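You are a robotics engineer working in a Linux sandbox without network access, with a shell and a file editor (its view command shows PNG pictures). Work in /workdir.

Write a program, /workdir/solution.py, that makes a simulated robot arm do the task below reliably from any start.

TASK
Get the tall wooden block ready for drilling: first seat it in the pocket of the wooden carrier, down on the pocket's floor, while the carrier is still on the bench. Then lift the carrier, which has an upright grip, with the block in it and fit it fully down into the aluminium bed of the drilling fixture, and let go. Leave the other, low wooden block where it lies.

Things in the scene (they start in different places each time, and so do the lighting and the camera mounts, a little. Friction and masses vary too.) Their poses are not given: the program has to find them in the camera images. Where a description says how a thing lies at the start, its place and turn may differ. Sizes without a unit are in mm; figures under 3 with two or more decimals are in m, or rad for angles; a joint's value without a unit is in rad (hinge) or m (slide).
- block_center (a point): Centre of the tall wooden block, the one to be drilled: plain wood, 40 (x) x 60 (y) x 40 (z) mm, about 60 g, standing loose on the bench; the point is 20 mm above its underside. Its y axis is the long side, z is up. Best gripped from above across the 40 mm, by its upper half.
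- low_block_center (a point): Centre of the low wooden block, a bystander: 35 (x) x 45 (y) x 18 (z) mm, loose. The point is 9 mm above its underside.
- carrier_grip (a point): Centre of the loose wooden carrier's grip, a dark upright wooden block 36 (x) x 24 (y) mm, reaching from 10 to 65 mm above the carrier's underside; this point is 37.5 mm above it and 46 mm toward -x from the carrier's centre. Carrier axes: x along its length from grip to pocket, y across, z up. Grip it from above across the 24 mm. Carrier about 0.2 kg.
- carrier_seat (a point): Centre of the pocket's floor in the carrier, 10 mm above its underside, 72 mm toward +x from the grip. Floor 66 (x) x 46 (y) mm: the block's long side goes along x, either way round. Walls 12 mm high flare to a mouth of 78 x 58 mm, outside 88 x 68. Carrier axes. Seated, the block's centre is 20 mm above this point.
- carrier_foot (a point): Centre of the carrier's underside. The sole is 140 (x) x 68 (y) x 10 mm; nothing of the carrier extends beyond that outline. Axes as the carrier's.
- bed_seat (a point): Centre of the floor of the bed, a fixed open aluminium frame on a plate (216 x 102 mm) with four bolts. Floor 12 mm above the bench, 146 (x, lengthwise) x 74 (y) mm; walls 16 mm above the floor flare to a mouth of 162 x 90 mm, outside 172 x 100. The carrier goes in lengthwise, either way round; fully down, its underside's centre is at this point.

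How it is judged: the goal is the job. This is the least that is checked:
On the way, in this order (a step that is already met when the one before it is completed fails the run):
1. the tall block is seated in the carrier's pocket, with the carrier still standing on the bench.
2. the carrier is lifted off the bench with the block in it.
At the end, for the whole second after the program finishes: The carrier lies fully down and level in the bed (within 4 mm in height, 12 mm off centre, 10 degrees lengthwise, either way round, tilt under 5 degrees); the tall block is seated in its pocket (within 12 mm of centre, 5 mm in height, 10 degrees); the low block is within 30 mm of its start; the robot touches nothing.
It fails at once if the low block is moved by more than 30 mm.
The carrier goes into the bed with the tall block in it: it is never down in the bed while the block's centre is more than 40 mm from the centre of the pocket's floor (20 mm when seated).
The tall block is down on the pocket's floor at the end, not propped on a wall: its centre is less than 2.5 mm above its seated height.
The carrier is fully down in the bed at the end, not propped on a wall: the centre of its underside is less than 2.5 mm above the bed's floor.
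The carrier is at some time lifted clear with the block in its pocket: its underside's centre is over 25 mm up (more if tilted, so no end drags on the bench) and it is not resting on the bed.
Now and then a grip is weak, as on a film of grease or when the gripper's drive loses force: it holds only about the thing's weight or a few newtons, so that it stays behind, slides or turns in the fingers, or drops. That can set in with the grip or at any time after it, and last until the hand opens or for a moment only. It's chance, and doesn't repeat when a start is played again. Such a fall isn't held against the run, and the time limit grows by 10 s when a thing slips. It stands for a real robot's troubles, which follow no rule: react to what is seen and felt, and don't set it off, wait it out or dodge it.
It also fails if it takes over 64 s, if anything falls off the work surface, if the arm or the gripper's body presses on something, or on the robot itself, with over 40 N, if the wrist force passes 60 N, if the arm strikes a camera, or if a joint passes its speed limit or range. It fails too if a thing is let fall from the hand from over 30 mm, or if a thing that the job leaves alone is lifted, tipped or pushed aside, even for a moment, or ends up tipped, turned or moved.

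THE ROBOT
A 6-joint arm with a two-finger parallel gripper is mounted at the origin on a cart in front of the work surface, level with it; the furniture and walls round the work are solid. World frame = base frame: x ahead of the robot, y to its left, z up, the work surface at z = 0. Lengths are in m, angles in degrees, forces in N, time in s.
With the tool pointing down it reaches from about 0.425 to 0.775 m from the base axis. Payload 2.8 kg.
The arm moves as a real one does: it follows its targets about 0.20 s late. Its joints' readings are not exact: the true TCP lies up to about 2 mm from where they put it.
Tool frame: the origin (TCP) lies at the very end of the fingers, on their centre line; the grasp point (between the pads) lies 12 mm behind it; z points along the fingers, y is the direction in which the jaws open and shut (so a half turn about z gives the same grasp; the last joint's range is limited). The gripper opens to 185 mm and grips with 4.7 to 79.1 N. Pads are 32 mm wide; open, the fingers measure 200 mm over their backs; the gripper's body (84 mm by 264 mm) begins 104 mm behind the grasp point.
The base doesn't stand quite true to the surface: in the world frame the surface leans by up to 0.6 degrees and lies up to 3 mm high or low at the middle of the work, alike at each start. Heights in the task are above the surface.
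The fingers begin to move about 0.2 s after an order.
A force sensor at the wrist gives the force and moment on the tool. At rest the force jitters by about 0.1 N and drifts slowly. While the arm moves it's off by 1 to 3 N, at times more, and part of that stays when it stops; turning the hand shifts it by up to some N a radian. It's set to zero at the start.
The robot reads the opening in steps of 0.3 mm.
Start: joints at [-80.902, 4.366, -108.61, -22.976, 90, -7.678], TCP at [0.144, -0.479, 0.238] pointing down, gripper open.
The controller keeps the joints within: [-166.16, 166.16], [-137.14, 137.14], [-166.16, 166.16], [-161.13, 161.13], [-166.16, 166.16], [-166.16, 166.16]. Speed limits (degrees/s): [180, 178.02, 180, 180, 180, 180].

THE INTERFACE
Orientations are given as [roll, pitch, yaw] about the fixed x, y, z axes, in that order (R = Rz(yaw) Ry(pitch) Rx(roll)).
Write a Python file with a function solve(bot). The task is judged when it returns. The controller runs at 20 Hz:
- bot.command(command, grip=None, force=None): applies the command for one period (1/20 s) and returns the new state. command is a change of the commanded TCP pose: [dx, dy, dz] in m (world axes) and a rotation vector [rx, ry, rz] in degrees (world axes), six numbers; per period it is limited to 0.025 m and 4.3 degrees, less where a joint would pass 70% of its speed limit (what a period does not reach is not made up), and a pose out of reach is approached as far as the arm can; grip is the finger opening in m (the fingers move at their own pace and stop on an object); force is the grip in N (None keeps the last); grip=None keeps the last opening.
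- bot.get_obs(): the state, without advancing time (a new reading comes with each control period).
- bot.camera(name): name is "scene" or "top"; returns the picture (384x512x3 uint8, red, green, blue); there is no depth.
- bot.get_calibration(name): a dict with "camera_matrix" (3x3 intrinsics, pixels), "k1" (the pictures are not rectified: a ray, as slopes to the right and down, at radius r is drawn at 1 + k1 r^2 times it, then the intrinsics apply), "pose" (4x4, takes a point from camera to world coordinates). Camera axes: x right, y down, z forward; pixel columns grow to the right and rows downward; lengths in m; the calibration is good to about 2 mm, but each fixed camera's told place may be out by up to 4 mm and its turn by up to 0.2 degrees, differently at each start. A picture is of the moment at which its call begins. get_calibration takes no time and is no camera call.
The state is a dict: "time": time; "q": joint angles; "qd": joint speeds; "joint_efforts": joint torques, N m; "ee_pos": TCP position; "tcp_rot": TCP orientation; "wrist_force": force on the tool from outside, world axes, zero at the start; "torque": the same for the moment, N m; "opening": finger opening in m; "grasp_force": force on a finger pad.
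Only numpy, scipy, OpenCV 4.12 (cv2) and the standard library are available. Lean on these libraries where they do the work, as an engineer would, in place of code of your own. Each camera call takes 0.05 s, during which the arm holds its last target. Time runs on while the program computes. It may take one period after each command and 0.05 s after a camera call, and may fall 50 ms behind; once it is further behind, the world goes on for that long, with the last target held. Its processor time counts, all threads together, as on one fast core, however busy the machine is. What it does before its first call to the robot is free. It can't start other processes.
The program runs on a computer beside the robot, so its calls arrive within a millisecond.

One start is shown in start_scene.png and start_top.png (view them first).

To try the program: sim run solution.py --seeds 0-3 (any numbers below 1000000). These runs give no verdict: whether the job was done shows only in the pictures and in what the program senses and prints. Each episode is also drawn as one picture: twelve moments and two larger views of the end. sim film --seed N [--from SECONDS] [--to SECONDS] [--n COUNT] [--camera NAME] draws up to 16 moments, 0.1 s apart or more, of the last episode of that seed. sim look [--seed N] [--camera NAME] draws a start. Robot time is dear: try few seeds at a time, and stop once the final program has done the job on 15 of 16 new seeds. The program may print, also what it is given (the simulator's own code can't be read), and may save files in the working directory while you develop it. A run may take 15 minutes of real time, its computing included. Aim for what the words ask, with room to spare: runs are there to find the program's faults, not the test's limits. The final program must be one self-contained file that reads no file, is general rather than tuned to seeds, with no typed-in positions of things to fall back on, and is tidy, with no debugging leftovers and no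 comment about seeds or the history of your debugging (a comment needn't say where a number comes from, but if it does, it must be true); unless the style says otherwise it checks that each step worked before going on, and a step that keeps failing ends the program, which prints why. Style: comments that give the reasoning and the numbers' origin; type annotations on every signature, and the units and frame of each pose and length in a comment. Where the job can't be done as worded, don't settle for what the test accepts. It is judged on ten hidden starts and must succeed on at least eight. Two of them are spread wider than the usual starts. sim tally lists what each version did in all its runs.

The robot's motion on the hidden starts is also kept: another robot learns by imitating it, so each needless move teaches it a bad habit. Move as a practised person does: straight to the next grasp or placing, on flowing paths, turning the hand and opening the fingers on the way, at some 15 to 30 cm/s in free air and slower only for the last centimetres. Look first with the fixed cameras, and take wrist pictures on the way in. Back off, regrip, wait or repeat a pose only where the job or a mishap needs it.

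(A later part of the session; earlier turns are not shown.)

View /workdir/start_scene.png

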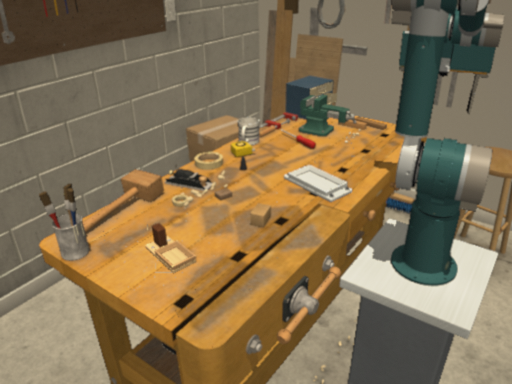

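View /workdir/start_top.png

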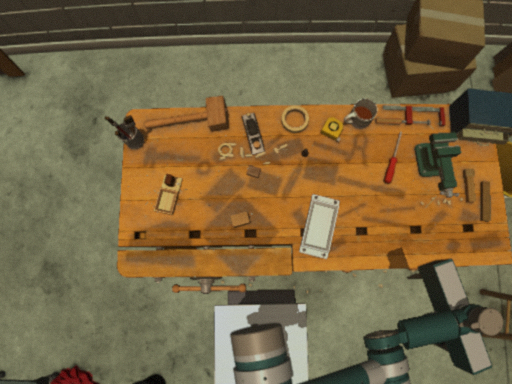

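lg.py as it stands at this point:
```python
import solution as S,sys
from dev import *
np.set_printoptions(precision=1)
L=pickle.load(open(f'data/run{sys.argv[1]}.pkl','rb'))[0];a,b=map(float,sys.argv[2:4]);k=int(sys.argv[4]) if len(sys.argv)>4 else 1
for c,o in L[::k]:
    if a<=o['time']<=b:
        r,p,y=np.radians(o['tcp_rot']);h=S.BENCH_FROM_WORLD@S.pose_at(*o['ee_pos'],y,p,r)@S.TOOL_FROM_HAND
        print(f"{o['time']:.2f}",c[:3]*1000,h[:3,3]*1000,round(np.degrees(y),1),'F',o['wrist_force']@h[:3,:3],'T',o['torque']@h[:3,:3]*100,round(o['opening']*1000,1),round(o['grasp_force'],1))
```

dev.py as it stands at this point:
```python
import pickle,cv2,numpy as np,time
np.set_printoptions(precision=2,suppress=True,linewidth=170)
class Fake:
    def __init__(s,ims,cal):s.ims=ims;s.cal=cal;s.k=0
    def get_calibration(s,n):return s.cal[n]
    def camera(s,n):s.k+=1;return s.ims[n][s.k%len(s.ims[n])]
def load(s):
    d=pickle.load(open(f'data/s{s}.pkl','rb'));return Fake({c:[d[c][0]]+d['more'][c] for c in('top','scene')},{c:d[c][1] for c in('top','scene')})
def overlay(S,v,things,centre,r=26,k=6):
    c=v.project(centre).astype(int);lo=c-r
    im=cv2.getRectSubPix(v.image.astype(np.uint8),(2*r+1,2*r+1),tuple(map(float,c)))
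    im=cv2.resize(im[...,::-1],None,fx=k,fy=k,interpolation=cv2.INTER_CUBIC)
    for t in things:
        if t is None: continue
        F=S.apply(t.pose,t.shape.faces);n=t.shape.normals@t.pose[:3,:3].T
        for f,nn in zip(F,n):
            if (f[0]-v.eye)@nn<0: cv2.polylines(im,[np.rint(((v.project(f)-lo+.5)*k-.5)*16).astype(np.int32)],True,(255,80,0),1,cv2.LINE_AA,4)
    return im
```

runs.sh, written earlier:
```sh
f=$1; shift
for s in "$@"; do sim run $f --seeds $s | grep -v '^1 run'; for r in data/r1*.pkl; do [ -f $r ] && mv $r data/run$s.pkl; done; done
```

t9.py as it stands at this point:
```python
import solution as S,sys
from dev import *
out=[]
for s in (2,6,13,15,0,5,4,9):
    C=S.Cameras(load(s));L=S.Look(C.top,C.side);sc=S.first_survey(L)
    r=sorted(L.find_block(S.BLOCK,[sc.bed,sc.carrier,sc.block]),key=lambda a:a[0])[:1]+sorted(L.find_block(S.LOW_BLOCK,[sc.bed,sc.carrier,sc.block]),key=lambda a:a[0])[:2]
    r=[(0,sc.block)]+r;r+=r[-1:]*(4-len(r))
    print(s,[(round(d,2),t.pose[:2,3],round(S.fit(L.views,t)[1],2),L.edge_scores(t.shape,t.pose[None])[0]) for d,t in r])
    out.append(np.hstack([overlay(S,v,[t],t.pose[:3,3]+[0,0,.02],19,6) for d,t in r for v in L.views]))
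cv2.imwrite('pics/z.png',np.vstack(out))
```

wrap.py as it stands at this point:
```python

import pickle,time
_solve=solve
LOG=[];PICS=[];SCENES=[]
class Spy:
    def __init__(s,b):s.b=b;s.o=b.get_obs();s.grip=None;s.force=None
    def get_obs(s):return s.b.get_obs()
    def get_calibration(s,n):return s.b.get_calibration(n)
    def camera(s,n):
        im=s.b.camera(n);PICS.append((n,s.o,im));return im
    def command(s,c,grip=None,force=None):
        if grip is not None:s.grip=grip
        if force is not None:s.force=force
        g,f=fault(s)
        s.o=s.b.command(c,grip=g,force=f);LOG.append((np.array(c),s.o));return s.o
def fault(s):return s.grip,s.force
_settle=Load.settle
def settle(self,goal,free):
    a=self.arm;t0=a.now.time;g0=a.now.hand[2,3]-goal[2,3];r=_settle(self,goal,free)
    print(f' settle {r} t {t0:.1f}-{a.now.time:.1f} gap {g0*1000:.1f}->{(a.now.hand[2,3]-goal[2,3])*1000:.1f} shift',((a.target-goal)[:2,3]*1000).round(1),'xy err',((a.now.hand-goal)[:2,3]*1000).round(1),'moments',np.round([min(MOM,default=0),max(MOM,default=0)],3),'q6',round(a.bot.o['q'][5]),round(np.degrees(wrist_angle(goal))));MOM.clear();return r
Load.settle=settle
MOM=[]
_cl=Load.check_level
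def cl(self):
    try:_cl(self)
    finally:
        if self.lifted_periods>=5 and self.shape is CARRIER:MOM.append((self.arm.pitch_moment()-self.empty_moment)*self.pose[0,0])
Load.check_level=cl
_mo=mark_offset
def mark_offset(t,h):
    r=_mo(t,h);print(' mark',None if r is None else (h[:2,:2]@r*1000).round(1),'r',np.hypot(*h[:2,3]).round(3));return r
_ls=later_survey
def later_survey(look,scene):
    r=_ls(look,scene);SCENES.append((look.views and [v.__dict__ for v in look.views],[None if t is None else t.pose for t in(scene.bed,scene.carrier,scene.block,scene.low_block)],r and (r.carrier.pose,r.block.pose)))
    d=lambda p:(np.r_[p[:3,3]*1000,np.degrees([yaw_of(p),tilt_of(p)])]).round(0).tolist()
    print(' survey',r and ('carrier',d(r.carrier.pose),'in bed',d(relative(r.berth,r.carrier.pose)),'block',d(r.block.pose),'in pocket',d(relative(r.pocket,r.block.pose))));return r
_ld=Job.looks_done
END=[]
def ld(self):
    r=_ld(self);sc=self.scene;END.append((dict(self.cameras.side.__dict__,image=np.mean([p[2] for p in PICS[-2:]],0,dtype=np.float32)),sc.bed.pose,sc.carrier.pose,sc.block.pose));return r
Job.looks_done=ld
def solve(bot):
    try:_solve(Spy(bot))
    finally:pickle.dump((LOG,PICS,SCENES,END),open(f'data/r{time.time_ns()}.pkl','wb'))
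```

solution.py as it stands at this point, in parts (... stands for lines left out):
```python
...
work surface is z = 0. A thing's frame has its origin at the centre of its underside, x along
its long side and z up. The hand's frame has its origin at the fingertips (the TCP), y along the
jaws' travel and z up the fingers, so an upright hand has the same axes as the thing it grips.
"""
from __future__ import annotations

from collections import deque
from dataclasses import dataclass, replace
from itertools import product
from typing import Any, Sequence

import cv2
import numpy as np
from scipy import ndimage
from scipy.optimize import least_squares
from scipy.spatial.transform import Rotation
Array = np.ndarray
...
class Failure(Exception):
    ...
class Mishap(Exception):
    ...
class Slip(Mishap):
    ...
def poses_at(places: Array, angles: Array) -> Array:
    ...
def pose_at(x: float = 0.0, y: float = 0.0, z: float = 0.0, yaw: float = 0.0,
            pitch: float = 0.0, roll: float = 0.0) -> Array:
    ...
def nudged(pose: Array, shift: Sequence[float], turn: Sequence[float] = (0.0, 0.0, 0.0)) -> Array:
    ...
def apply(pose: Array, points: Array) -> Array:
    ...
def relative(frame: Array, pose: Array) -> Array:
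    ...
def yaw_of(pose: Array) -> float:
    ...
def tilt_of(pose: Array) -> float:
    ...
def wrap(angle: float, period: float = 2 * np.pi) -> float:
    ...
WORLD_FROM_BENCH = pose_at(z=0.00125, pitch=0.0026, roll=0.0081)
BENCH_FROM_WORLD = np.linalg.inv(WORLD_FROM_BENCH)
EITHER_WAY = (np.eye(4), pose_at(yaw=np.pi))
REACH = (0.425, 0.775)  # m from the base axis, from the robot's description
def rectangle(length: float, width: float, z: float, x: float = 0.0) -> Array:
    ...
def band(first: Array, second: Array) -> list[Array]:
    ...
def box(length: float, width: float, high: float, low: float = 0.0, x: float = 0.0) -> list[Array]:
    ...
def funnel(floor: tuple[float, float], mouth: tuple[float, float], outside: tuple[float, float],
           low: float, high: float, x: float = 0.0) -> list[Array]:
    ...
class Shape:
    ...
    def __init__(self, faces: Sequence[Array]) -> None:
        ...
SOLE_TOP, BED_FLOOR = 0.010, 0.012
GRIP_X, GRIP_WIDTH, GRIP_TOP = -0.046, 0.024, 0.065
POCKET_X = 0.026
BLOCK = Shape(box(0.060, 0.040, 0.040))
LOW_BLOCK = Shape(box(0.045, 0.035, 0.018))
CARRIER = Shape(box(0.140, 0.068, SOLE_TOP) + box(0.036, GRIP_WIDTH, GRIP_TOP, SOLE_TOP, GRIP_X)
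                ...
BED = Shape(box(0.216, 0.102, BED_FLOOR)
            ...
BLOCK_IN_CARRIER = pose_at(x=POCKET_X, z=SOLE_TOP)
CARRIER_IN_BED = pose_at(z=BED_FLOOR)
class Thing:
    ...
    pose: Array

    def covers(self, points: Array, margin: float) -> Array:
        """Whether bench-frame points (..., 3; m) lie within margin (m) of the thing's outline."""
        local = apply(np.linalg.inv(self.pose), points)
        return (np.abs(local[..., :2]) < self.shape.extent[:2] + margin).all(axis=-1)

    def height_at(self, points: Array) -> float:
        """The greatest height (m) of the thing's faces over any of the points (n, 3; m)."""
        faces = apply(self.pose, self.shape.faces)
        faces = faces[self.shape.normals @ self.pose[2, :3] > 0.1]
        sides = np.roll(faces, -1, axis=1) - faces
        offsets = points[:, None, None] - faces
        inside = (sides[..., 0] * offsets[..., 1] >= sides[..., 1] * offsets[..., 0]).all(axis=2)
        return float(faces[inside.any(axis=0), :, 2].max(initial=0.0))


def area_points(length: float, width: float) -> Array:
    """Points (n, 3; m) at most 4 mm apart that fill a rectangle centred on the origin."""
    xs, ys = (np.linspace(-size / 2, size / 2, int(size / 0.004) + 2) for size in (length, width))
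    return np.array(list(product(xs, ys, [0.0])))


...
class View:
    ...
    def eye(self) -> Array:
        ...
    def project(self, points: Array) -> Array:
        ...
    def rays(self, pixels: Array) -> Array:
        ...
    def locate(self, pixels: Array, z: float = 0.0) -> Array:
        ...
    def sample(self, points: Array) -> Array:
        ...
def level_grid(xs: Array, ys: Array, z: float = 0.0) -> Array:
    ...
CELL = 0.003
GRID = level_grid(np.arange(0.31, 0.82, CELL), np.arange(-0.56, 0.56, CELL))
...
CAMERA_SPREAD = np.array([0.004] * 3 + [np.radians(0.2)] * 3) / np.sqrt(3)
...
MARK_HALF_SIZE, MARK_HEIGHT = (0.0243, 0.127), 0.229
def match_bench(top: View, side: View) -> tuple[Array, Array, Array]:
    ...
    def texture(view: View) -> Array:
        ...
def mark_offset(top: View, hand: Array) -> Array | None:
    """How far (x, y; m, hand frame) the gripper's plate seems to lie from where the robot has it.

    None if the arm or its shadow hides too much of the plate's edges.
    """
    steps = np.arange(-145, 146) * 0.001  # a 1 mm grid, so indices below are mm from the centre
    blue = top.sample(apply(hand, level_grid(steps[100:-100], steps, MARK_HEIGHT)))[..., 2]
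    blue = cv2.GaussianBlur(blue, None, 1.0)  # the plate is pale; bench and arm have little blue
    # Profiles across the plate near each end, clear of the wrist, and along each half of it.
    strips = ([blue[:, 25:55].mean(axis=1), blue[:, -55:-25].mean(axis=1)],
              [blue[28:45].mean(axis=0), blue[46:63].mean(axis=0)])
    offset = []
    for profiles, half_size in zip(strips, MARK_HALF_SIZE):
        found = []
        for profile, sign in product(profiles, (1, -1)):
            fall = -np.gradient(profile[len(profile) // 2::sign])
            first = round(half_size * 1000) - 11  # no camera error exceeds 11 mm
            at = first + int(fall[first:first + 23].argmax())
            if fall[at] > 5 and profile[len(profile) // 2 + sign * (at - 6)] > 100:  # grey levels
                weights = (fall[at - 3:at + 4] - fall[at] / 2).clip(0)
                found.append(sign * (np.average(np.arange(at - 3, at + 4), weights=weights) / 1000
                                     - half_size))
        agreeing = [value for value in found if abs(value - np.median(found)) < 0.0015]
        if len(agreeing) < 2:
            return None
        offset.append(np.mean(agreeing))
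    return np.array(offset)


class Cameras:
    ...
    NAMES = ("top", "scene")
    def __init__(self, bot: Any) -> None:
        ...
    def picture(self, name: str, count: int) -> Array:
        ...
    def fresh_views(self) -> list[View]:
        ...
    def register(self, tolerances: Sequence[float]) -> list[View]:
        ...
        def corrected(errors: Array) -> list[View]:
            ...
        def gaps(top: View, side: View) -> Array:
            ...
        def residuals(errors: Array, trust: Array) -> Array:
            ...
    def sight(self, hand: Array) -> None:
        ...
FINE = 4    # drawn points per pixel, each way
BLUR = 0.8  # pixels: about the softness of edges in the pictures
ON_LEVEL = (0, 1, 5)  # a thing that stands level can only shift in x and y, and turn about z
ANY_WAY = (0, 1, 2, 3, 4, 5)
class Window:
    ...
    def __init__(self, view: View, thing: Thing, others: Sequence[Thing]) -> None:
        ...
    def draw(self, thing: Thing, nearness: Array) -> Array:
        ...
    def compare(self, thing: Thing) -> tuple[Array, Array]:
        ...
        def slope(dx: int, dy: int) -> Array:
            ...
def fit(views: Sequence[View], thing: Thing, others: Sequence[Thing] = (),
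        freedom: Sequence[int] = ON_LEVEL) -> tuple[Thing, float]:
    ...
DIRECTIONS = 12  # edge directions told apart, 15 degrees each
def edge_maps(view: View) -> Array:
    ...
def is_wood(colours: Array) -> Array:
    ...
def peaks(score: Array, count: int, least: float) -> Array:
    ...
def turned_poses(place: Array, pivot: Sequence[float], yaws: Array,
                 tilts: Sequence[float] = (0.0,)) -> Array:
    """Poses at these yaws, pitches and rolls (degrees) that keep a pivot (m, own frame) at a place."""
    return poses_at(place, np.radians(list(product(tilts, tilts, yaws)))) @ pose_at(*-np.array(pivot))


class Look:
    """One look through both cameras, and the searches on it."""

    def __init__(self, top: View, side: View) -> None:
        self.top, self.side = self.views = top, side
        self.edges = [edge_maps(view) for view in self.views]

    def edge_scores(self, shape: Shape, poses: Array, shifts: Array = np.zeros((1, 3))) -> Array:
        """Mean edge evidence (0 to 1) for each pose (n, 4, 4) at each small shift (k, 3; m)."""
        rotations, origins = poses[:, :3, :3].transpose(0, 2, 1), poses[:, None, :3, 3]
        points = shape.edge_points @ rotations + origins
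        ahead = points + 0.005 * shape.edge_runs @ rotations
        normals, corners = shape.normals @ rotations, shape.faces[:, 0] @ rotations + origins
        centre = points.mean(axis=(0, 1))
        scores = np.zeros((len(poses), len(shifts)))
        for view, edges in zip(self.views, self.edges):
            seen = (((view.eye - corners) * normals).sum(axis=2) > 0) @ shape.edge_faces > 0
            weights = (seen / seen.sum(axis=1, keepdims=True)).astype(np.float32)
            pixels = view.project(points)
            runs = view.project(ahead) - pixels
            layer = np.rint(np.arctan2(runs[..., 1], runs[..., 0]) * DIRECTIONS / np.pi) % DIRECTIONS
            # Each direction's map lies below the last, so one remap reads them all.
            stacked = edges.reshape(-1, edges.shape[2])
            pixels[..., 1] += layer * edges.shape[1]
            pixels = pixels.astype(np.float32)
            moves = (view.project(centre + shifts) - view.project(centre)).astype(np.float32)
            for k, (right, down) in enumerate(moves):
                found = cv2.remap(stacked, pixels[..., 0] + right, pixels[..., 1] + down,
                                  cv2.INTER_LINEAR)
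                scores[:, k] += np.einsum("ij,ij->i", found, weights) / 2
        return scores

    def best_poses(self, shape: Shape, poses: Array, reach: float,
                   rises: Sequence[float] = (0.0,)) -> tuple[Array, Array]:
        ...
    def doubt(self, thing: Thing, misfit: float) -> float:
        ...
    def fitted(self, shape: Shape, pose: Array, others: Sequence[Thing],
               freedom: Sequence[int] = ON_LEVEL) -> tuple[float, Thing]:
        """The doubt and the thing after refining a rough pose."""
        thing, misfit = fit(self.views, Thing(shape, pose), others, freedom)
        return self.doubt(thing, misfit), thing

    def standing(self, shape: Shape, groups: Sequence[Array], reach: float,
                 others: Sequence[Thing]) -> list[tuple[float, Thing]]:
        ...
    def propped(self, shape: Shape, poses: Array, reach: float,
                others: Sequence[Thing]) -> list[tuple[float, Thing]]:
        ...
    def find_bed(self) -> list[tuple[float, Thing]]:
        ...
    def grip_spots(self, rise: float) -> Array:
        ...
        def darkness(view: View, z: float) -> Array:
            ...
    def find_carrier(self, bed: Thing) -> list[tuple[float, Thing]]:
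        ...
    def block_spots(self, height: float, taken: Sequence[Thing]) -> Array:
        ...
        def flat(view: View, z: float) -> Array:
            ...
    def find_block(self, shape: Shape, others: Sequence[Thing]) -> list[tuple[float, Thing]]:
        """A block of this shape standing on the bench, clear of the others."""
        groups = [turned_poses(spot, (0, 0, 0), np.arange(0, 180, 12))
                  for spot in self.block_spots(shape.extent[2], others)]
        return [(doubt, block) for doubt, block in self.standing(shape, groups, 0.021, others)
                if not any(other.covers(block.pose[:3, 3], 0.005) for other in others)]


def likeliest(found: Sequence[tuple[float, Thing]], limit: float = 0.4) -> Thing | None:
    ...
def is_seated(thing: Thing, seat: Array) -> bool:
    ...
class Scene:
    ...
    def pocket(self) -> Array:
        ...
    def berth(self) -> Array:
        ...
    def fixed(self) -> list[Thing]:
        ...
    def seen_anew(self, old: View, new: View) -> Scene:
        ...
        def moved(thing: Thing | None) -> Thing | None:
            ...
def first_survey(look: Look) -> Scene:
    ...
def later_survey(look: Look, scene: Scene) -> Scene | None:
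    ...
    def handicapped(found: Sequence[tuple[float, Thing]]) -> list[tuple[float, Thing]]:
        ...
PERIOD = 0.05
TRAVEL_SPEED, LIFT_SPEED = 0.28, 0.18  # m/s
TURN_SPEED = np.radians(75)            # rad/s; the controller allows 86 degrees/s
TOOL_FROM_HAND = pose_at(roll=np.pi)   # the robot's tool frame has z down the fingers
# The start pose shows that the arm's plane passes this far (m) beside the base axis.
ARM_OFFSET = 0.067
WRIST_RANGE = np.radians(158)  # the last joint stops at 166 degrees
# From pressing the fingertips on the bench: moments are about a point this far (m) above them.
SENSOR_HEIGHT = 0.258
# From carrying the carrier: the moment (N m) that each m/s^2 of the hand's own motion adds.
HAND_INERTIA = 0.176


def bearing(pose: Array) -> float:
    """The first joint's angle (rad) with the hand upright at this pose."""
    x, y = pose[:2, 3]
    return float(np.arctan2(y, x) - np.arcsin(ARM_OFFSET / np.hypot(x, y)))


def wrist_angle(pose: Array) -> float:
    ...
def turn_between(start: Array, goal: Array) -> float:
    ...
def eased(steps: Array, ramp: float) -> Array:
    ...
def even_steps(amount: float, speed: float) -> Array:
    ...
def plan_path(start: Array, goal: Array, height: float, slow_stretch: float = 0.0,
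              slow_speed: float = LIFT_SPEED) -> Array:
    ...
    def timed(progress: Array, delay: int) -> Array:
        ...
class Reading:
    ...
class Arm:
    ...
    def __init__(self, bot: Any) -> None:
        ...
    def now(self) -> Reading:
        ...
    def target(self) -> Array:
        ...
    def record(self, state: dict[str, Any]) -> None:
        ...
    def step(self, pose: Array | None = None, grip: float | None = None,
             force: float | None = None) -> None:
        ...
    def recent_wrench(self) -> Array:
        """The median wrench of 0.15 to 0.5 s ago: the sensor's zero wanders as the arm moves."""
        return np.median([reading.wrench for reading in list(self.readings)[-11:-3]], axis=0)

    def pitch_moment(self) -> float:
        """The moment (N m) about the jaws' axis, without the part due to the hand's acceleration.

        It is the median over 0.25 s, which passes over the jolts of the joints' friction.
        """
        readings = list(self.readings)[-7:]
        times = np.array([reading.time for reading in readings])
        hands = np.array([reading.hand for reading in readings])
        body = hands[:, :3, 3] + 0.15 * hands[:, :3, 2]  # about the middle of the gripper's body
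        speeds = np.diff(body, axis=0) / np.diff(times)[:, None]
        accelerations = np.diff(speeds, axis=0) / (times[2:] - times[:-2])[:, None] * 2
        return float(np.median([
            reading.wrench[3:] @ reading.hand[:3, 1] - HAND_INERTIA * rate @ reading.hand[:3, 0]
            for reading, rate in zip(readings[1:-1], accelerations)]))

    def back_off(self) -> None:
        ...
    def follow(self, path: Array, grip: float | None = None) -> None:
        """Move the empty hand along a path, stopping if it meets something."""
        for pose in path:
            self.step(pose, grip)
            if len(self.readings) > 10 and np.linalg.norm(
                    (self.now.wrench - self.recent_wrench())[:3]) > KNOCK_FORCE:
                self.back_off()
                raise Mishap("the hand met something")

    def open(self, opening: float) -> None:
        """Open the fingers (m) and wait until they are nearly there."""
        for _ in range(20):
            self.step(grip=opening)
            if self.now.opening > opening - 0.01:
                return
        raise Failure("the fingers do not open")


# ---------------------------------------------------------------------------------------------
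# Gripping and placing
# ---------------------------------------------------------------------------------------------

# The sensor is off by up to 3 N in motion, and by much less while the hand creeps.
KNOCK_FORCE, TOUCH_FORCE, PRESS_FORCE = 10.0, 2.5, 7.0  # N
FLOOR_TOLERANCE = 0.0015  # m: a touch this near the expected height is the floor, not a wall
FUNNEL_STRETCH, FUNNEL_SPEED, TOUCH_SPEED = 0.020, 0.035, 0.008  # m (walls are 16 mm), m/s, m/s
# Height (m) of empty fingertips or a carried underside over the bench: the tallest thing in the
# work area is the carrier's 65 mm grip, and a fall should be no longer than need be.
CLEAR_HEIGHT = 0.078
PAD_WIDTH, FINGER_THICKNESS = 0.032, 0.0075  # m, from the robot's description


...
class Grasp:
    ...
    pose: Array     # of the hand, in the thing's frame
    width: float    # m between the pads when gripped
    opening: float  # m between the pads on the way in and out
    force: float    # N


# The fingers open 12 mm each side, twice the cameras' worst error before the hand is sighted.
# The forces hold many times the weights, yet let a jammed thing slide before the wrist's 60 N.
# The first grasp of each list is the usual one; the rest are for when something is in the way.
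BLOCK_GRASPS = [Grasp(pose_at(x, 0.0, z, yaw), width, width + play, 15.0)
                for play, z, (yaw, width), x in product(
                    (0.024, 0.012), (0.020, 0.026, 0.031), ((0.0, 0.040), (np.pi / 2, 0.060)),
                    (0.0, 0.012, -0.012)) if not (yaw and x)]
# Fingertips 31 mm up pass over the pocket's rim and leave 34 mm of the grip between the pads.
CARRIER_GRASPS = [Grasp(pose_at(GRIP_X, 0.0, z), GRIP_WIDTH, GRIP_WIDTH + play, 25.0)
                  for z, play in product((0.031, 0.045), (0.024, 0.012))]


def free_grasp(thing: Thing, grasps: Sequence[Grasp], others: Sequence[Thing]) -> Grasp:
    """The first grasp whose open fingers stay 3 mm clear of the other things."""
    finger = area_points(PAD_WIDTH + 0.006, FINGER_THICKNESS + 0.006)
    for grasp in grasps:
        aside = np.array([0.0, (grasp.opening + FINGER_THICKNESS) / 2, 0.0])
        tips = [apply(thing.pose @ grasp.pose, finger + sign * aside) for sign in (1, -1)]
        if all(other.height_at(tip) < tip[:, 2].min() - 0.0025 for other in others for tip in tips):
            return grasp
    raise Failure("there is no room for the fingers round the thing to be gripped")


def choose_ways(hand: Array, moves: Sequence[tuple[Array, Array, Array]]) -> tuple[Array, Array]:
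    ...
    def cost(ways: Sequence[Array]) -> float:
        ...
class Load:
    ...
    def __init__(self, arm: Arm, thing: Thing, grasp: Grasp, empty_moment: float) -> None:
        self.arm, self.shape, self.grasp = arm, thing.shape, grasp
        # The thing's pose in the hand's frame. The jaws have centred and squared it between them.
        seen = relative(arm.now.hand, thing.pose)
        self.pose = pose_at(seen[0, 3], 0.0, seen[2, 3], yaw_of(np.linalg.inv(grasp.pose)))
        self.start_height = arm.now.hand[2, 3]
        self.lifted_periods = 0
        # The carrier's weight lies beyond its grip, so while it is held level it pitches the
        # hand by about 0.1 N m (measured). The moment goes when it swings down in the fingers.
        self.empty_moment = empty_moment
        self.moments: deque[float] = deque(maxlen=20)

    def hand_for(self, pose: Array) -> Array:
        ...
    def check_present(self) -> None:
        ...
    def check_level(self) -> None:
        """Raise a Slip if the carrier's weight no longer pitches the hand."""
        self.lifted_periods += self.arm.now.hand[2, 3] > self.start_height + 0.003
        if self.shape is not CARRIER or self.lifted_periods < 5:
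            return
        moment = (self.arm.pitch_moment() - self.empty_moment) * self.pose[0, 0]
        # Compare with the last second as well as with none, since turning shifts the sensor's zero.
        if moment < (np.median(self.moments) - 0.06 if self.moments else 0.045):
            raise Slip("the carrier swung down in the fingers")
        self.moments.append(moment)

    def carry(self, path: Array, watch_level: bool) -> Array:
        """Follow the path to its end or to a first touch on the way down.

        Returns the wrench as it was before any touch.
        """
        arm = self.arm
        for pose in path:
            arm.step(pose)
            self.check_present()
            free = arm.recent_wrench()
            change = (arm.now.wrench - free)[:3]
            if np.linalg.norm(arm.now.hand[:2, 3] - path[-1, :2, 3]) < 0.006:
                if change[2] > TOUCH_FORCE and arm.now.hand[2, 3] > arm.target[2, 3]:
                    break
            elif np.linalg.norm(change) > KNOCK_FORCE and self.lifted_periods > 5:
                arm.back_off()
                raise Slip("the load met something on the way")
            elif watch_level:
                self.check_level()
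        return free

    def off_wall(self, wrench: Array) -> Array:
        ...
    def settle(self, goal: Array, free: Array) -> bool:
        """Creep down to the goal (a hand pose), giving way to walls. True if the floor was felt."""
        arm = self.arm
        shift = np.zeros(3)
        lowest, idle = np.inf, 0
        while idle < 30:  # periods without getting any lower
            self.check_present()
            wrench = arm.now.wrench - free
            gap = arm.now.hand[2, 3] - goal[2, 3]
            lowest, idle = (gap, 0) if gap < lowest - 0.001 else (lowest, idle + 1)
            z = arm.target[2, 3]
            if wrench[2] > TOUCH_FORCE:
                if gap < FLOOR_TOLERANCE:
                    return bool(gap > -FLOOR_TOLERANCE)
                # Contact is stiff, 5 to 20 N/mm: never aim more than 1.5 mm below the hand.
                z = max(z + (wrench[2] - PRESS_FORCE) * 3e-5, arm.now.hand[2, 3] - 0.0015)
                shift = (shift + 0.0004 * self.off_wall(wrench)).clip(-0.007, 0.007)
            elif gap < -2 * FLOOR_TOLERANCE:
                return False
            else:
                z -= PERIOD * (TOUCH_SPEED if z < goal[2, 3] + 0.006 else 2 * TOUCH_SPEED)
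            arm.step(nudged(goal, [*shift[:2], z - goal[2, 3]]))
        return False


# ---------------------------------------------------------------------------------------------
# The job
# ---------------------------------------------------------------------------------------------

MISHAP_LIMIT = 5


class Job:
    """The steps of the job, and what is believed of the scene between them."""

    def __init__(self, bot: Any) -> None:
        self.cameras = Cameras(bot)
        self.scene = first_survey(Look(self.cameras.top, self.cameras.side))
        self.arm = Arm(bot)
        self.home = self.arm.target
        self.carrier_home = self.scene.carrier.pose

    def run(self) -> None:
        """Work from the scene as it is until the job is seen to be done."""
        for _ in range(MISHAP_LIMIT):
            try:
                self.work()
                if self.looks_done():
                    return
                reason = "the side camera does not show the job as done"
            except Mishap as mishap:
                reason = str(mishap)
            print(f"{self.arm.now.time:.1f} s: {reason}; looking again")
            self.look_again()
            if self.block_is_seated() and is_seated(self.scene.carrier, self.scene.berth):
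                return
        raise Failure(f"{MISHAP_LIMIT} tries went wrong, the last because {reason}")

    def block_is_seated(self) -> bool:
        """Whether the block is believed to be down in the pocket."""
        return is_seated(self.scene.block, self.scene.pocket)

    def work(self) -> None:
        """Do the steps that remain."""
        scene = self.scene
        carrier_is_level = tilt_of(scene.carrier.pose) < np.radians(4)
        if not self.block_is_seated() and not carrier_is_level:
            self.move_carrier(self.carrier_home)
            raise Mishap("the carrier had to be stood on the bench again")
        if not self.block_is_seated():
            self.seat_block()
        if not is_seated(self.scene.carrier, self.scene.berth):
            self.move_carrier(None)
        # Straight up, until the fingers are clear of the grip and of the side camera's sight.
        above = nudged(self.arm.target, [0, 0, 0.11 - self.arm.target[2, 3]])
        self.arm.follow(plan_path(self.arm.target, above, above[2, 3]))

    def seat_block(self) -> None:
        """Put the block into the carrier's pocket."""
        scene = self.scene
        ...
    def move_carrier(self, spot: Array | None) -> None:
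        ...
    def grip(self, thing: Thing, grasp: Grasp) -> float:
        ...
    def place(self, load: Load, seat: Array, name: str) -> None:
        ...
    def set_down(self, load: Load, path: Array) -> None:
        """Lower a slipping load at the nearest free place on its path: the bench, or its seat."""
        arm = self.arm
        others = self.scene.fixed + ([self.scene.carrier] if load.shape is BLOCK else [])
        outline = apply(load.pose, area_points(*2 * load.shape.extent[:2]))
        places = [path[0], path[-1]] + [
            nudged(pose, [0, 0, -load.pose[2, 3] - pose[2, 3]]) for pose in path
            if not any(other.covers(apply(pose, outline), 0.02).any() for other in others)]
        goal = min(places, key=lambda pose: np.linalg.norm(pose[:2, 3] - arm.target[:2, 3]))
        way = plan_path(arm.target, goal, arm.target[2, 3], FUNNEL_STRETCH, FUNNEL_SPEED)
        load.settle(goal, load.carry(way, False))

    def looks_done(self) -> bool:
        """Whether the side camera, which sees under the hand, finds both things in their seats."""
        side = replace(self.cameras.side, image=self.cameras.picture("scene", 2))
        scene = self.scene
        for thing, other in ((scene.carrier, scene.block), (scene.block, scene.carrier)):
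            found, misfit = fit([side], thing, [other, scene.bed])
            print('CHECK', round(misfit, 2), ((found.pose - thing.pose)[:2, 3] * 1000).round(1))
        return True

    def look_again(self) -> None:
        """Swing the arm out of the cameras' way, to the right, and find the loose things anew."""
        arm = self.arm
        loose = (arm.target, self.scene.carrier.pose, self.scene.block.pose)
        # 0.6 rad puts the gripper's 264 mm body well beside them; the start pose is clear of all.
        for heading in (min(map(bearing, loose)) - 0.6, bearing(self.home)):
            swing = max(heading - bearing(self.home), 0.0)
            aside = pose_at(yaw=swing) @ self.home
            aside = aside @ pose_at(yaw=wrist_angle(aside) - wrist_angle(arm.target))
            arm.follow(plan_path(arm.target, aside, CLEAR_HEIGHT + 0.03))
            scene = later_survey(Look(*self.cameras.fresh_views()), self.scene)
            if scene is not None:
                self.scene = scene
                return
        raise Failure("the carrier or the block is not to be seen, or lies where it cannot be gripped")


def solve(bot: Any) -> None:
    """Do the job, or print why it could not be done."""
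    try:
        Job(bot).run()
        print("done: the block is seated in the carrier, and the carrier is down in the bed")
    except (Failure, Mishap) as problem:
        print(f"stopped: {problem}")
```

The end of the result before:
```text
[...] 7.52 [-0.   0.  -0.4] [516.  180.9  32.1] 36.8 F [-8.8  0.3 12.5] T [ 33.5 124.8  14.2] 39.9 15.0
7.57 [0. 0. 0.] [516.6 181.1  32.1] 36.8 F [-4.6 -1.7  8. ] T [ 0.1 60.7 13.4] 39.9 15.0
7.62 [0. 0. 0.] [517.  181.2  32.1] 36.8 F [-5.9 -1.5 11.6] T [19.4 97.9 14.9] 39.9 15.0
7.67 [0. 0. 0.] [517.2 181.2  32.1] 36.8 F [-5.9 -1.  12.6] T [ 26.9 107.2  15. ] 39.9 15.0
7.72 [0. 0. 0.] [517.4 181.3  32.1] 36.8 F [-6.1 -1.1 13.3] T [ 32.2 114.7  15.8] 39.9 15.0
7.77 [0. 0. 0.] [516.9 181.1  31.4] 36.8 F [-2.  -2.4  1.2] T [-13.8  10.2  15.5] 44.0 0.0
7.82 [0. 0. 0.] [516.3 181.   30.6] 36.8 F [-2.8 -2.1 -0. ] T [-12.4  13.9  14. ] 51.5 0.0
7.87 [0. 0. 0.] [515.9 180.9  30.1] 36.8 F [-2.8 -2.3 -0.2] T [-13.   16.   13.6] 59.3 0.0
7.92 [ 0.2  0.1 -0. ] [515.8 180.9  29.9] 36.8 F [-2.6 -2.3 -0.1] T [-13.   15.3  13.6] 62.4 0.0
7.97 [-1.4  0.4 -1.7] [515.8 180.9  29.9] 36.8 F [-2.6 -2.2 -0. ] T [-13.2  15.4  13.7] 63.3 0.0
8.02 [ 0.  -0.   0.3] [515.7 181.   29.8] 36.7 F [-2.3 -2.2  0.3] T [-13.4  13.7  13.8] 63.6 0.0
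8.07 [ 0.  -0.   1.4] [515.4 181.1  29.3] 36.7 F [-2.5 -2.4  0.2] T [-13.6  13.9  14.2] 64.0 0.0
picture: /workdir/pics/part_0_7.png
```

```bash
cd /workdir; python3 lg.py 5 14.6 16.2 | cut -c1-150; cat > t10.py <<'E'
import solution as S,sys
from dev import *
L,P,_,E=pickle.load(open(f'data/run5.pkl','rb'))
C=S.Cameras(load(5))
n,o,im=P[4];r,p,y=np.radians(o['tcp_rot']);h=S.BENCH_FROM_WORLD@S.pose_at(*o['ee_pos'],y,p,r)@S.TOOL_FROM_HAND
st=np.arange(-145,146)*.001
c=S.replace(C.top,image=im.astype(np.float32)).sample(S.apply(h,S.level_grid(st[100:-100],st,.229)))
b=cv2.GaussianBlur(c[...,2],None,1.)
for p in(b[:,25:55].mean(1),b[:,-55:-25].mean(1),b[28:45].mean(0)[:45],b[28:45].mean(0)[-45:]):print(p.round().astype(int))
cv2.imwrite('pics/z.png',cv2.resize(c[...,::-1],None,fx=4,fy=4))
E
python3 t10.py
```

View /workdir/pics/z.png

```text
14.63 [-0.   0.  -3.3] [567.9 220.7  52. ] 36.7 F [-2.4 -2.4 -0.2] T [-12.2  13.6  16.2] 48.0 0.0
14.68 [-0.   0.  -2.3] [568.8 221.7  46.8] 36.7 F [-2.6 -2.1  0.2] T [-12.1  14.   14.3] 48.0 0.0
14.73 [-0.   0.  -1.4] [569.9 222.3  42.6] 36.8 F [-2.1 -1.9 -0.2] T [-12.4  14.2  14.9] 48.0 0.0
14.78 [-0.   0.  -0.6] [570.8 222.7  39.1] 36.8 F [-2.5 -2.8 -0.3] T [-14.3  12.6  15.6] 48.0 0.0
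14.83 [-0.   0.  -0.1] [571.1 222.8  36.1] 36.9 F [-2.8 -2.5  0.1] T [-12.9  13.1  14.2] 48.0 0.0
14.88 [0. 0. 0.] [570.9 222.8  33.7] 36.9 F [-2.9 -2.3 -0.4] T [-13.2  14.7  15. ] 48.0 0.0
14.93 [0. 0. 0.] [570.8 222.8  32.1] 36.9 F [-3.  -2.3 -0.4] T [-13.6  18.   15.2] 48.0 0.0
14.98 [0. 0. 0.] [570.7 222.8  31.2] 36.9 F [-2.6 -2.2 -0.2] T [-12.5  16.5  14.9] 48.0 0.0
15.03 [0. 0. 0.] [570.8 222.8  30.7] 36.9 F [-2.7 -2.  -0.1] T [-13.2  16.5  14.6] 48.0 0.0
15.13 [0. 0. 0.] [570.9 222.9  30.3] 36.9 F [-2.9 -2.3  0.2] T [-13.1  16.8  14.9] 36.5 0.0
15.18 [0. 0. 0.] [571.  222.9  30.2] 36.9 F [-3.4 -4.3  0.8] T [-49.5  20.9  15.5] 27.8 0.3
15.23 [0. 0. 0.] [571.  223.   30.2] 36.9 F [-4.1 -2.   3.2] T [-2.3 48.7 12.7] 24.0 25.0
15.28 [ 0.  -0.   0.3] [571.  223.   30.2] 36.9 F [-5.  -1.7  4.1] T [ 7.2 66.9 15.2] 24.0 25.0
15.33 [ 0.  -0.   1.4] [571.  223.   30.2] 36.9 F [-4.9 -1.8  4.2] T [ 5.5 67.5 14.8] 24.0 25.0
15.38 [ 0.  -0.   3.2] [571.  223.   30.2] 36.9 F [-3.5 -2.8  2.3] T [-24.4  25.6  15.6] 24.0 25.0
15.43 [ 0.  -0.   5.4] [571.  222.9  30.2] 36.9 F [-2.3 -2.8  1.3] T [-24.7   5.1  18.7] 24.0 25.0
15.48 [ 0.  -0.1  7.3] [570.6 222.9  30.2] 36.9 F [-1.3 -2.5 -0.1] T [-27.  -18.2  15.9] 24.0 25.0
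15.53 [ 0.  -0.1  8.3] [568.8 222.4  30.7] 36.9 F [-2.7 -1.8 -3.9] T [-20.    9.1  16.2] 24.0 25.0
15.58 [ 0.  -0.2  8.7] [567.  221.9  33.2] 36.9 F [-2.8 -2.3 -4. ] T [-24.9   9.9  16.1] 24.0 25.0
15.63 [ 0.  -0.5  8.7] [565.7 221.7  38. ] 36.9 F [-3.5 -1.7 -4.9] T [-0.1  7.4 13.6] 24.0 25.0
15.68 [ 0.  -1.1  8.6] [565.6 221.7  44.9] 36.9 F [-3.2 -2.5 -4.5] T [-10.2   5.2  14.8] 24.0 25.0
15.73 [ 0.  -2.1  8.3] [566.1 221.9  52.9] 36.9 F [-2.7 -2.1 -4. ] T [-15.    0.7  14.9] 24.0 25.0
15.78 [ 0.1 -3.5  7.2] [566.4 222.   61.3] 36.9 F [-2.5 -2.6 -3.5] T [-14.2   0.2  14.3] 24.0 25.0
15.83 [ 0.1 -5.2  5.4] [566.5 222.1  69.7] 36.9 F [-2.2 -2.5 -2.8] T [-3.4 -3.  14.8] 24.0 25.0
15.88 [ 0.1 -7.   3.2] [566.6 221.2  77.9] 36.8 F [-2.4 -1.4 -2.8] T [-3.5 -1.2 13.5] 24.0 25.0
15.93 [ 0.1 -8.8  1.3] [566.9 218.9  85.4] 36.6 F [-2.6 -0.8 -2.2] T [-2.2 -4.  15.2] 24.0 25.0
15.98 [  0.1 -10.5   0.2] [567.2 215.   91.7] 36.2 F [-3.2 -0.7 -2.3] T [ 3.1  1.5 14.2] 24.0 25.0
16.03 [  0.1 -11.9  -0.1] [568.5 209.3  97.3] 35.6 F [-2.7 -0.4 -2.9] T [ 5.4  4.4 13.5] 24.0 25.0
16.08 [  0.1 -12.9  -0.1] [571.  201.9 102.4] 34.7 F [-1.  -1.8 -0.9] T [ -2.6 -11.6  13.1] 24.0 25.0
16.13 [  0.1 -13.5  -0.1] [572.4 192.4 105.5] 33.6 F [-1.6 -2.1 -1.2] T [-7.7 -9.  14.1] 24.0 25.0
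16.18 [  0.1 -13.8  -0.1] [572.4 181.3 106.5] 32.5 F [-2.1 -2.1 -2.6] T [-9.5 -4.3 13.6] 24.0 25.0
[123 123 124 124 124 124 124 125 125 125 125 125 126 126 126 126 126 126 125 124 123 122 122 124 131 140 150 159 166 170 173 174 174 174 174 174 174 174 174 174 174 174
 174 174 175 175 175 175 175 175 175 174 174 174 174 174 174 174 174 174 174 174 175 175 175 175 173 171 166 160 151 141 132 125 121 120 121 122 124 125 126 126 126 125
 125 124 124 125 125 125 125]
[41 41 41 42 42 42 42 42 42 42 42 42 42 41 40 39 39 39 39 41 43 46 48 51 54 57 59 61 63 65 66 68 70 71 72 73 74 75 75 76 77 79 81 82 83 84 85 86 86 86 86 85 83 82 81 79
 77 76 74 73 72 71 70 68 67 65 64 63 61 59 57 55 53 52 50 47 44 41 37 34 32 30 29 29 29 30 30 30 30 30 30]
[120 119 119 118 118 118 118 118 118 118 117 115 112 108 105 102 101 102 107 115 124 134 145 154 161 166 170 172 173 173 172 172 172 172 173 173 173 173 173 173 173 173
 174 174 174]
[73 73 73 73 74 74 74 73 73 73 73 73 73 73 73 73 73 73 73 73 73 73 73 73 73 73 73 73 73 73 73 73 74 74 73 73 72 72 71 69 67 63 58 53 50]
[ WARN:0@0.568] global loadsave.cpp:1063 imwrite_ Unsupported depth image for selected encoder is fallbacked to CV_8U.
```

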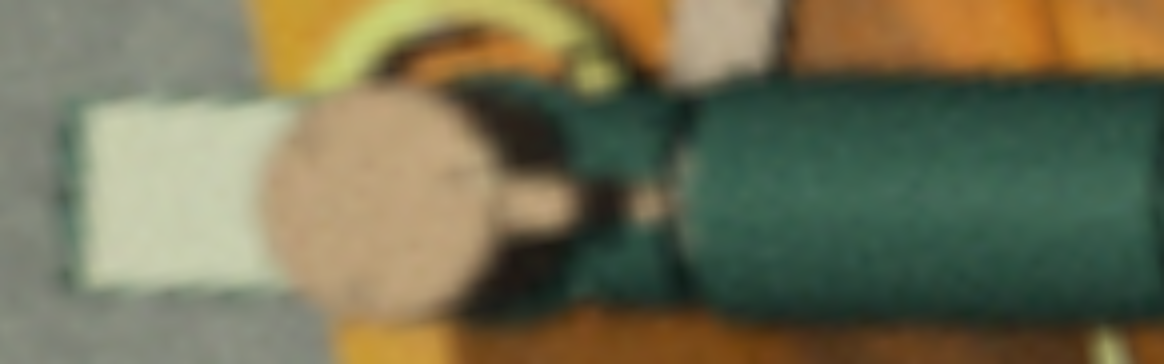

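```bash
cd /workdir; cat > ed.py <<'E'
class Ed:
    def __init__(s):s.s=open('solution.py').read()
    def r(s,a,b):
        assert s.s.count(a)==1,(s.s.count(a),a);s.s=s.s.replace(a,b)
    def span(s,a,b,new):
        assert s.s.count(a)==1,(s.s.count(a),a);i=s.s.index(a);j=s.s.index(b,i);s.s=s.s[:i]+new+s.s[j:]
    def save(s):open('solution.py','w').write(s.s)
E
python3 - <<'E'
from ed import Ed
e=Ed()
e.r("np.median(found)) < 0.0015]","np.median(found)) < 0.0025]")
e.span("    def height_at(","def area_points",'''    def heights_at(self, points: Array) -> Array:
        """The height (m) of the thing's upper surface over each of the points (n, 3; m), or 0."""
        normals = self.shape.normals @ self.pose[:3, :3].T
        upward = normals[:, 2] > 0.3
        faces, normals = apply(self.pose, self.shape.faces[upward]), normals[upward]
        sides = np.roll(faces, -1, axis=1) - faces
        offsets = points[:, None, None] - faces
        inside = (sides[..., 0] * offsets[..., 1] >= sides[..., 1] * offsets[..., 0]).all(axis=2)
        heights = points[:, 2:] - (offsets[:, :, 0] * normals).sum(axis=2) / normals[:, 2]
        return (heights * inside).max(axis=1, initial=0.0)

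    def rests_on(self, others: Sequence[Thing]) -> bool:
        """Whether the underside lies on the bench or the others, neither sunk in nor afloat.

        The 4 mm allowed at the outline and in height are for the cameras' errors.
        """
        points = apply(self.pose, area_points(*2 * (self.shape.extent[:2] - 0.004)))
        gap = (points[:, 2] - np.max([other.heights_at(points) for other in others], axis=0)).min()
        return bool(-0.004 < gap < 0.004 + 0.01 * tilt_of(self.pose))


''')
e.r("if all(other.height_at(tip) < tip[:, 2].min() - 0.0025 for other in others for tip in tips):","if all((other.heights_at(tip) < tip[:, 2] - 0.0025).all() for other in others for tip in tips):")
e.r('''        return [(doubt, block) for doubt, block in self.standing(shape, groups, 0.021, others)
                if not any(other.covers(block.pose[:3, 3], 0.005) for other in others)]
''','''        return self.standing(shape, groups, 0.021, others)
''')
e.r('''        """The doubt and the thing after refining a rough pose."""
        thing, misfit = fit(self.views, Thing(shape, pose), others, freedom)
''','''        """The doubt and the thing after refining a rough pose; endless doubt if it cannot lie so."""
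        thing, misfit = fit(self.views, Thing(shape, pose), others, freedom)
        if others and not thing.rests_on(others):
            return np.inf, thing
''')
e.r('''    """One look through both cameras, and the searches on it."""

    def __init__(self, top: View, side: View) -> None:
        self.top, self.side = self.views = top, side
''','''    """One look, from the top and the side or from the side alone, and the searches on it."""

    def __init__(self, *views: View) -> None:
        self.views, self.top, self.side = views, views[0], views[-1]
''')
e.r("found, weights) / 2","found, weights) / len(self.views)")
e.r('''        return np.median([reading.wrench for reading in list(self.readings)[-11:-3]], axis=0)
''','''        readings = list(self.readings)
        return np.median([reading.wrench for reading in readings[-11:-3] or readings[:1]], axis=0)
''')
e.r('''            if len(self.readings) > 10 and np.linalg.norm(
                    (self.now.wrench - self.recent_wrench())[:3]) > KNOCK_FORCE:
''','''            if np.linalg.norm((self.now.wrench - self.recent_wrench())[:3]) > KNOCK_FORCE:
''')
e.r('''            if self.now.opening > opening - 0.01:
                return
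''','''            if self.now.opening > opening - 0.01:
                self.readings = deque([self.now], maxlen=40)  # older ones include the load
                return
''')
e.r('''# The sensor is off by up to 3 N in motion, and by much less while the hand creeps.
KNOCK_FORCE, TOUCH_FORCE, PRESS_FORCE = 10.0, 2.5, 7.0  # N
FLOOR_TOLERANCE = 0.0015  # m: a touch this near the expected height is the floor, not a wall
''','''# The sensor is off by much less than 2.5 N while the hand creeps. Pressing with 9 N is enough to
# level a carrier that has pitched in the fingers (it took 5 N at a grip of 25 N).
TOUCH_FORCE, PRESS_FORCE = 2.5, 9.0  # N
FLOOR_TOLERANCE = 0.002  # m: a touch this near the expected height counts as the floor
''')
e.r("HAND_INERTIA = 0.176\n","HAND_INERTIA = 0.176\nKNOCK_FORCE = 10.0  # N; the sensor is off by some 3 N in motion\n")
e.r("GRIP_WIDTH + play, 25.0)","GRIP_WIDTH + play, 36.0)")
e.r("# The forces hold many times the weights, yet let a jammed thing slide before the wrist's 60 N.","# The carrier needs the firmer grip because its weight tries to turn it between the pads.")
e.r("deque(maxlen=20)","deque(maxlen=12)")
e.r('''        # Compare with the last second as well as with none, since turning shifts the sensor's zero.
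        if moment < (np.median(self.moments) - 0.06 if self.moments else 0.045):''','''        # After the lift, compare with the last 0.6 s, since turning shifts the sensor's zero.
        if moment < (np.median(self.moments) - 0.06 if self.moments else 0.045):''')
e.r("self.lifted_periods > 5:","self.lifted_periods > 8:")
e.r("(wrench[2] - PRESS_FORCE) * 3e-5","(wrench[2] - PRESS_FORCE) * 5e-5")
e.r("while idle < 30:","while idle < 24:")
e.r('''            elif gap < -2 * FLOOR_TOLERANCE:''','''            elif gap < -FLOOR_TOLERANCE:''')
e.r('''        return False


# ----''','''        return False

    def lay_down(self, z: float) -> None:
        """Lower the hand to z (m) with a load that may hang askew, until it is down or presses."""
        arm = self.arm
        below = nudged(arm.target, [0, 0, z - arm.target[2, 3]])
        # It may have slid down by as much as the pads cover of it, so go slowly for twice as far.
        free = self.carry(plan_path(arm.target, below, 0.0, 2 * FUNNEL_STRETCH, FUNNEL_SPEED), False)
        arm.back_off()

        # If its far end has touched first, swing the hand down about that end, which would
        # otherwise stick on the bench. The pads' centre is 12 mm above the fingertips.
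        pivot_height = 0.012 - self.pose[2, 3]
        radius = np.hypot(self.shape.extent[0] + abs(self.pose[0, 3]), pivot_height)
        heights = np.arange(arm.target[2, 3] - z, -0.001, -FUNNEL_SPEED * PERIOD)
        spans = np.sqrt((radius ** 2 - (pivot_height + heights) ** 2).clip(0))
        backward = -np.sign(self.pose[0, 3]) * below[:3, 0] * (self.shape is CARRIER)
        for height, span in zip(heights, spans):
            arm.step(nudged(below, backward * (span - spans[0]) + [0, 0, height]))
            if (arm.now.wrench - free)[2] > PRESS_FORCE:
                arm.back_off()
                return


# ----''')
e.r('''        way = plan_path(arm.target, goal, arm.target[2, 3], FUNNEL_STRETCH, FUNNEL_SPEED)
        load.settle(goal, load.carry(way, False))
''','''        with suppress(Slip):  # if it is caught on something, it has to be put down there
            above = nudged(goal, [0, 0, arm.target[2, 3] - goal[2, 3]])
            load.carry(plan_path(arm.target, above, 0.0), False)
        load.lay_down(goal[2, 3])
''')
e.r("plan_path(arm.target, below, 0.0, 2 * FUNNEL_STRETCH, FUNNEL_SPEED), False)","\n            plan_path(arm.target, below, arm.target[2, 3], 2 * FUNNEL_STRETCH, FUNNEL_SPEED), False)")
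e.r("from dataclasses","from contextlib import suppress\nfrom dataclasses")
e.span("        for _ in range(MISHAP_LIMIT):","    def block_is_seated",'''        for attempt in range(ATTEMPTS):
            try:
                if attempt:
                    self.look_again()
                    if self.block_is_seated() and is_seated(self.scene.carrier, self.scene.berth):
                        return
                self.work()
                return
            except Mishap as mishap:
                print(f"{self.arm.now.time:.1f} s: {mishap}")
        raise Failure(f"{ATTEMPTS} attempts went wrong")

''')
e.r("MISHAP_LIMIT = 5","ATTEMPTS = 5  # a look and another try take some 10 s, so the 64 s allow no more")
e.r('''above[2, 3]))

    def seat''','''above[2, 3]))
        if not self.looks_done():
            raise Mishap("the side camera does not show the job as done")

    def seat''')
e.span("        side = replace(self.cameras.side, image","    def look_again",'''        look = Look(replace(self.cameras.side, image=self.cameras.picture("scene", 2)))
        scores = [look.best_poses(thing.shape, thing.pose[None], 0.003)[0][0]
                  for thing in (self.scene.carrier, self.scene.block)]
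        print('CHECK', np.round(scores, 2))
        return True

''')
e.r("except (Failure, Mishap) as problem","except Failure as problem")
e.save()
E
sed -i 's/^MOM=\[\]/MOM=[];MARG=[]/; s/^    try:_cl(self)/    ref=np.median(self.moments) if self.moments else None\n    try:_cl(self)/; s/MOM.append((self.arm.pitch_moment()-self.empty_moment)\*self.pose\[0,0\])/MOM.append((self.arm.pitch_moment()-self.empty_moment)*self.pose[0,0]);MARG.append(0 if ref is None else ref-MOM[-1])/; s/np.round(\[min(MOM,default=0),max(MOM,default=0)\],3),.q6.*;MOM.clear()/np.round([MOM[0],max(MARG)],3) if MOM else "");MOM.clear();MARG.clear()/' wrap.py
cat solution.py wrap.py > dbg.py; bash runs.sh dbg.py 5 7 8 9 10 11 14 15 | grep -v -e drawn -e printed
```

```text
seed 5: ran (15.47 s, 0.67 s of it while the program computed)
  peaks (forces smoothed over 0.04 s; joint_speed as a share of its limit): {'wrist_N': 11.82, 'joint_speed': 0.31}
     mark [-2.2  3.8] r 0.708
     settle True t 7.7-7.7 gap 0.7->0.0 shift [0. 0.] xy err [-1.   0.6] moments 
     mark [ 1.2 -0.2] r 0.613
     settle True t 12.8-13.0 gap 2.5->-0.0 shift [0. 0.] xy err [0.7 0.1] moments [0.158 0.015]
    CHECK [0.45 0.49]
    done: the block is seated in the carrier, and the carrier is down in the bed
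seed 7: ran (14.61 s, 0.41 s of it while the program computed)
  peaks (forces smoothed over 0.04 s; joint_speed as a share of its limit): {'wrist_N': 12.7, 'joint_speed': 0.56}
     mark [-1.5  2.1] r 0.62
     settle True t 7.2-7.3 gap 1.3->-0.0 shift [0. 0.] xy err [-0.5  0.3] moments 
     mark [-0.9  0.2] r 0.481
     settle True t 11.9-12.2 gap 2.5->0.0 shift [0. 0.] xy err [ 0.4 -0.7] moments [0.114 0.037]
    CHECK [0.43 0.48]
    done: the block is seated in the carrier, and the carrier is down in the bed
seed 8: ran (14.73 s, 0.43 s of it while the program computed)
  peaks (forces smoothed over 0.04 s; joint_speed as a share of its limit): {'wrist_N': 11.48, 'joint_speed': 0.27}
     mark [-0.8  1.9] r 0.561
     settle True t 6.5-6.6 gap 1.4->0.0 shift [0. 0.] xy err [-0.3 -0.1] moments 
     mark [-0.3 -0.9] r 0.429
     settle True t 12.0-12.3 gap 2.7->0.0 shift [0. 0.] xy err [0. 0.] moments [0.109 0.008]
    CHECK [0.36 0.36]
    done: the block is seated in the carrier, and the carrier is down in the bed
seed 9: ran (14.53 s, 0.28 s of it while the program computed)
  peaks (forces smoothed over 0.04 s; joint_speed as a share of its limit): {'wrist_N': 25.31, 'joint_speed': 0.28}
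     mark [-0.8  2.5] r 0.435
     settle True t 6.6-6.8 gap 2.6->-0.1 shift [0. 0.] xy err [0.3 0.2] moments 
     mark [0.3 0.2] r 0.686
     settle True t 11.5-12.1 gap 3.9->0.0 shift [-0.4 -0.1] xy err [ 0.3 -0.5] moments [0.132 0.034]
    CHECK [0.45 0.56]
    done: the block is seated in the carrier, and the carrier is down in the bed
seed 10: ran (21.19 s, 1.64 s of it while the program computed)
  peaks (forces smoothed over 0.04 s; joint_speed as a share of its limit): {'wrist_N': 11.93, 'joint_speed': 0.25}
     mark [-1.9  1.9] r 0.547
     settle False t 7.7-8.1 gap 1.4->-2.2 shift [0. 0.] xy err [-0.2 -0.4] moments 
    8.4 s: the block was not felt to reach the floor
     survey ('carrier', [582.0, -308.0, 0.0, 31.0, 0.0], 'in bed', [7.0, -533.0, -12.0, 15.0, 0.0], 'block', [606.0, -293.0, 11.0, 31.0, 3.0], 'in pocket', [2.0, 1.0, 1.0, 0.0, 3.0])
     mark [ 0.2 -0.3] r 0.636
     settle True t 18.6-18.7 gap 1.3->-0.0 shift [0. 0.] xy err [-0.4  0.7] moments [0.091 0.007]
    CHECK [0.37 0.41]
    done: the block is seated in the carrier, and the carrier is down in the bed
seed 11: ran (15.17 s, 0.53 s of it while the program computed)
  peaks (forces smoothed over 0.04 s; joint_speed as a share of its limit): {'wrist_N': 10.09, 'joint_speed': 0.27}
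     mark [-4.9  1.5] r 0.437
     settle True t 6.5-6.6 gap 1.3->-0.1 shift [0. 0.] xy err [-0.6  0.1] moments 
     mark [ 0.4 -0.2] r 0.647
     settle True t 12.1-12.7 gap 4.0->0.1 shift [ 0.4 -0.1] xy err [ 0.9 -0.2] moments [0.133 0.017]
    CHECK [0.44 0.52]
    done: the block is seated in the carrier, and the carrier is down in the bed
seed 14: ran (14.6 s, 0.65 s of it while the program computed)
  peaks (forces smoothed over 0.04 s; joint_speed as a share of its limit): {'wrist_N': 9.86, 'joint_speed': 0.3}
     mark [-1.9  5.5] r 0.697
     settle True t 7.2-7.2 gap 0.8->0.0 shift [0. 0.] xy err [-1.1 -0. ] moments 
     mark [0.4 0. ] r 0.637
     settle True t 11.9-12.2 gap 2.3->-0.1 shift [0. 0.] xy err [0.4 0.3] moments [0.101 0.014]
    CHECK [0.43 0.49]
    done: the block is seated in the carrier, and the carrier is down in the bed
seed 15: ran (13.4 s, 0.5 s of it while the program computed)
  peaks (forces smoothed over 0.04 s; joint_speed as a share of its limit): {'wrist_N': 15.24, 'joint_speed': 0.29}
     mark [-3.   0.8] r 0.421
     settle True t 6.2-6.3 gap 1.3->-0.1 shift [0. 0.] xy err [-0.6  0. ] moments 
     mark [ 0.6 -0.1] r 0.508
     settle True t 10.7-10.9 gap 2.7->-0.0 shift [0. 0.] xy err [0.6 0.4] moments [0.118 0.022]
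    CHECK [0.41 0.56]
    done: the block is seated in the carrier, and the carrier is down in the bed
```

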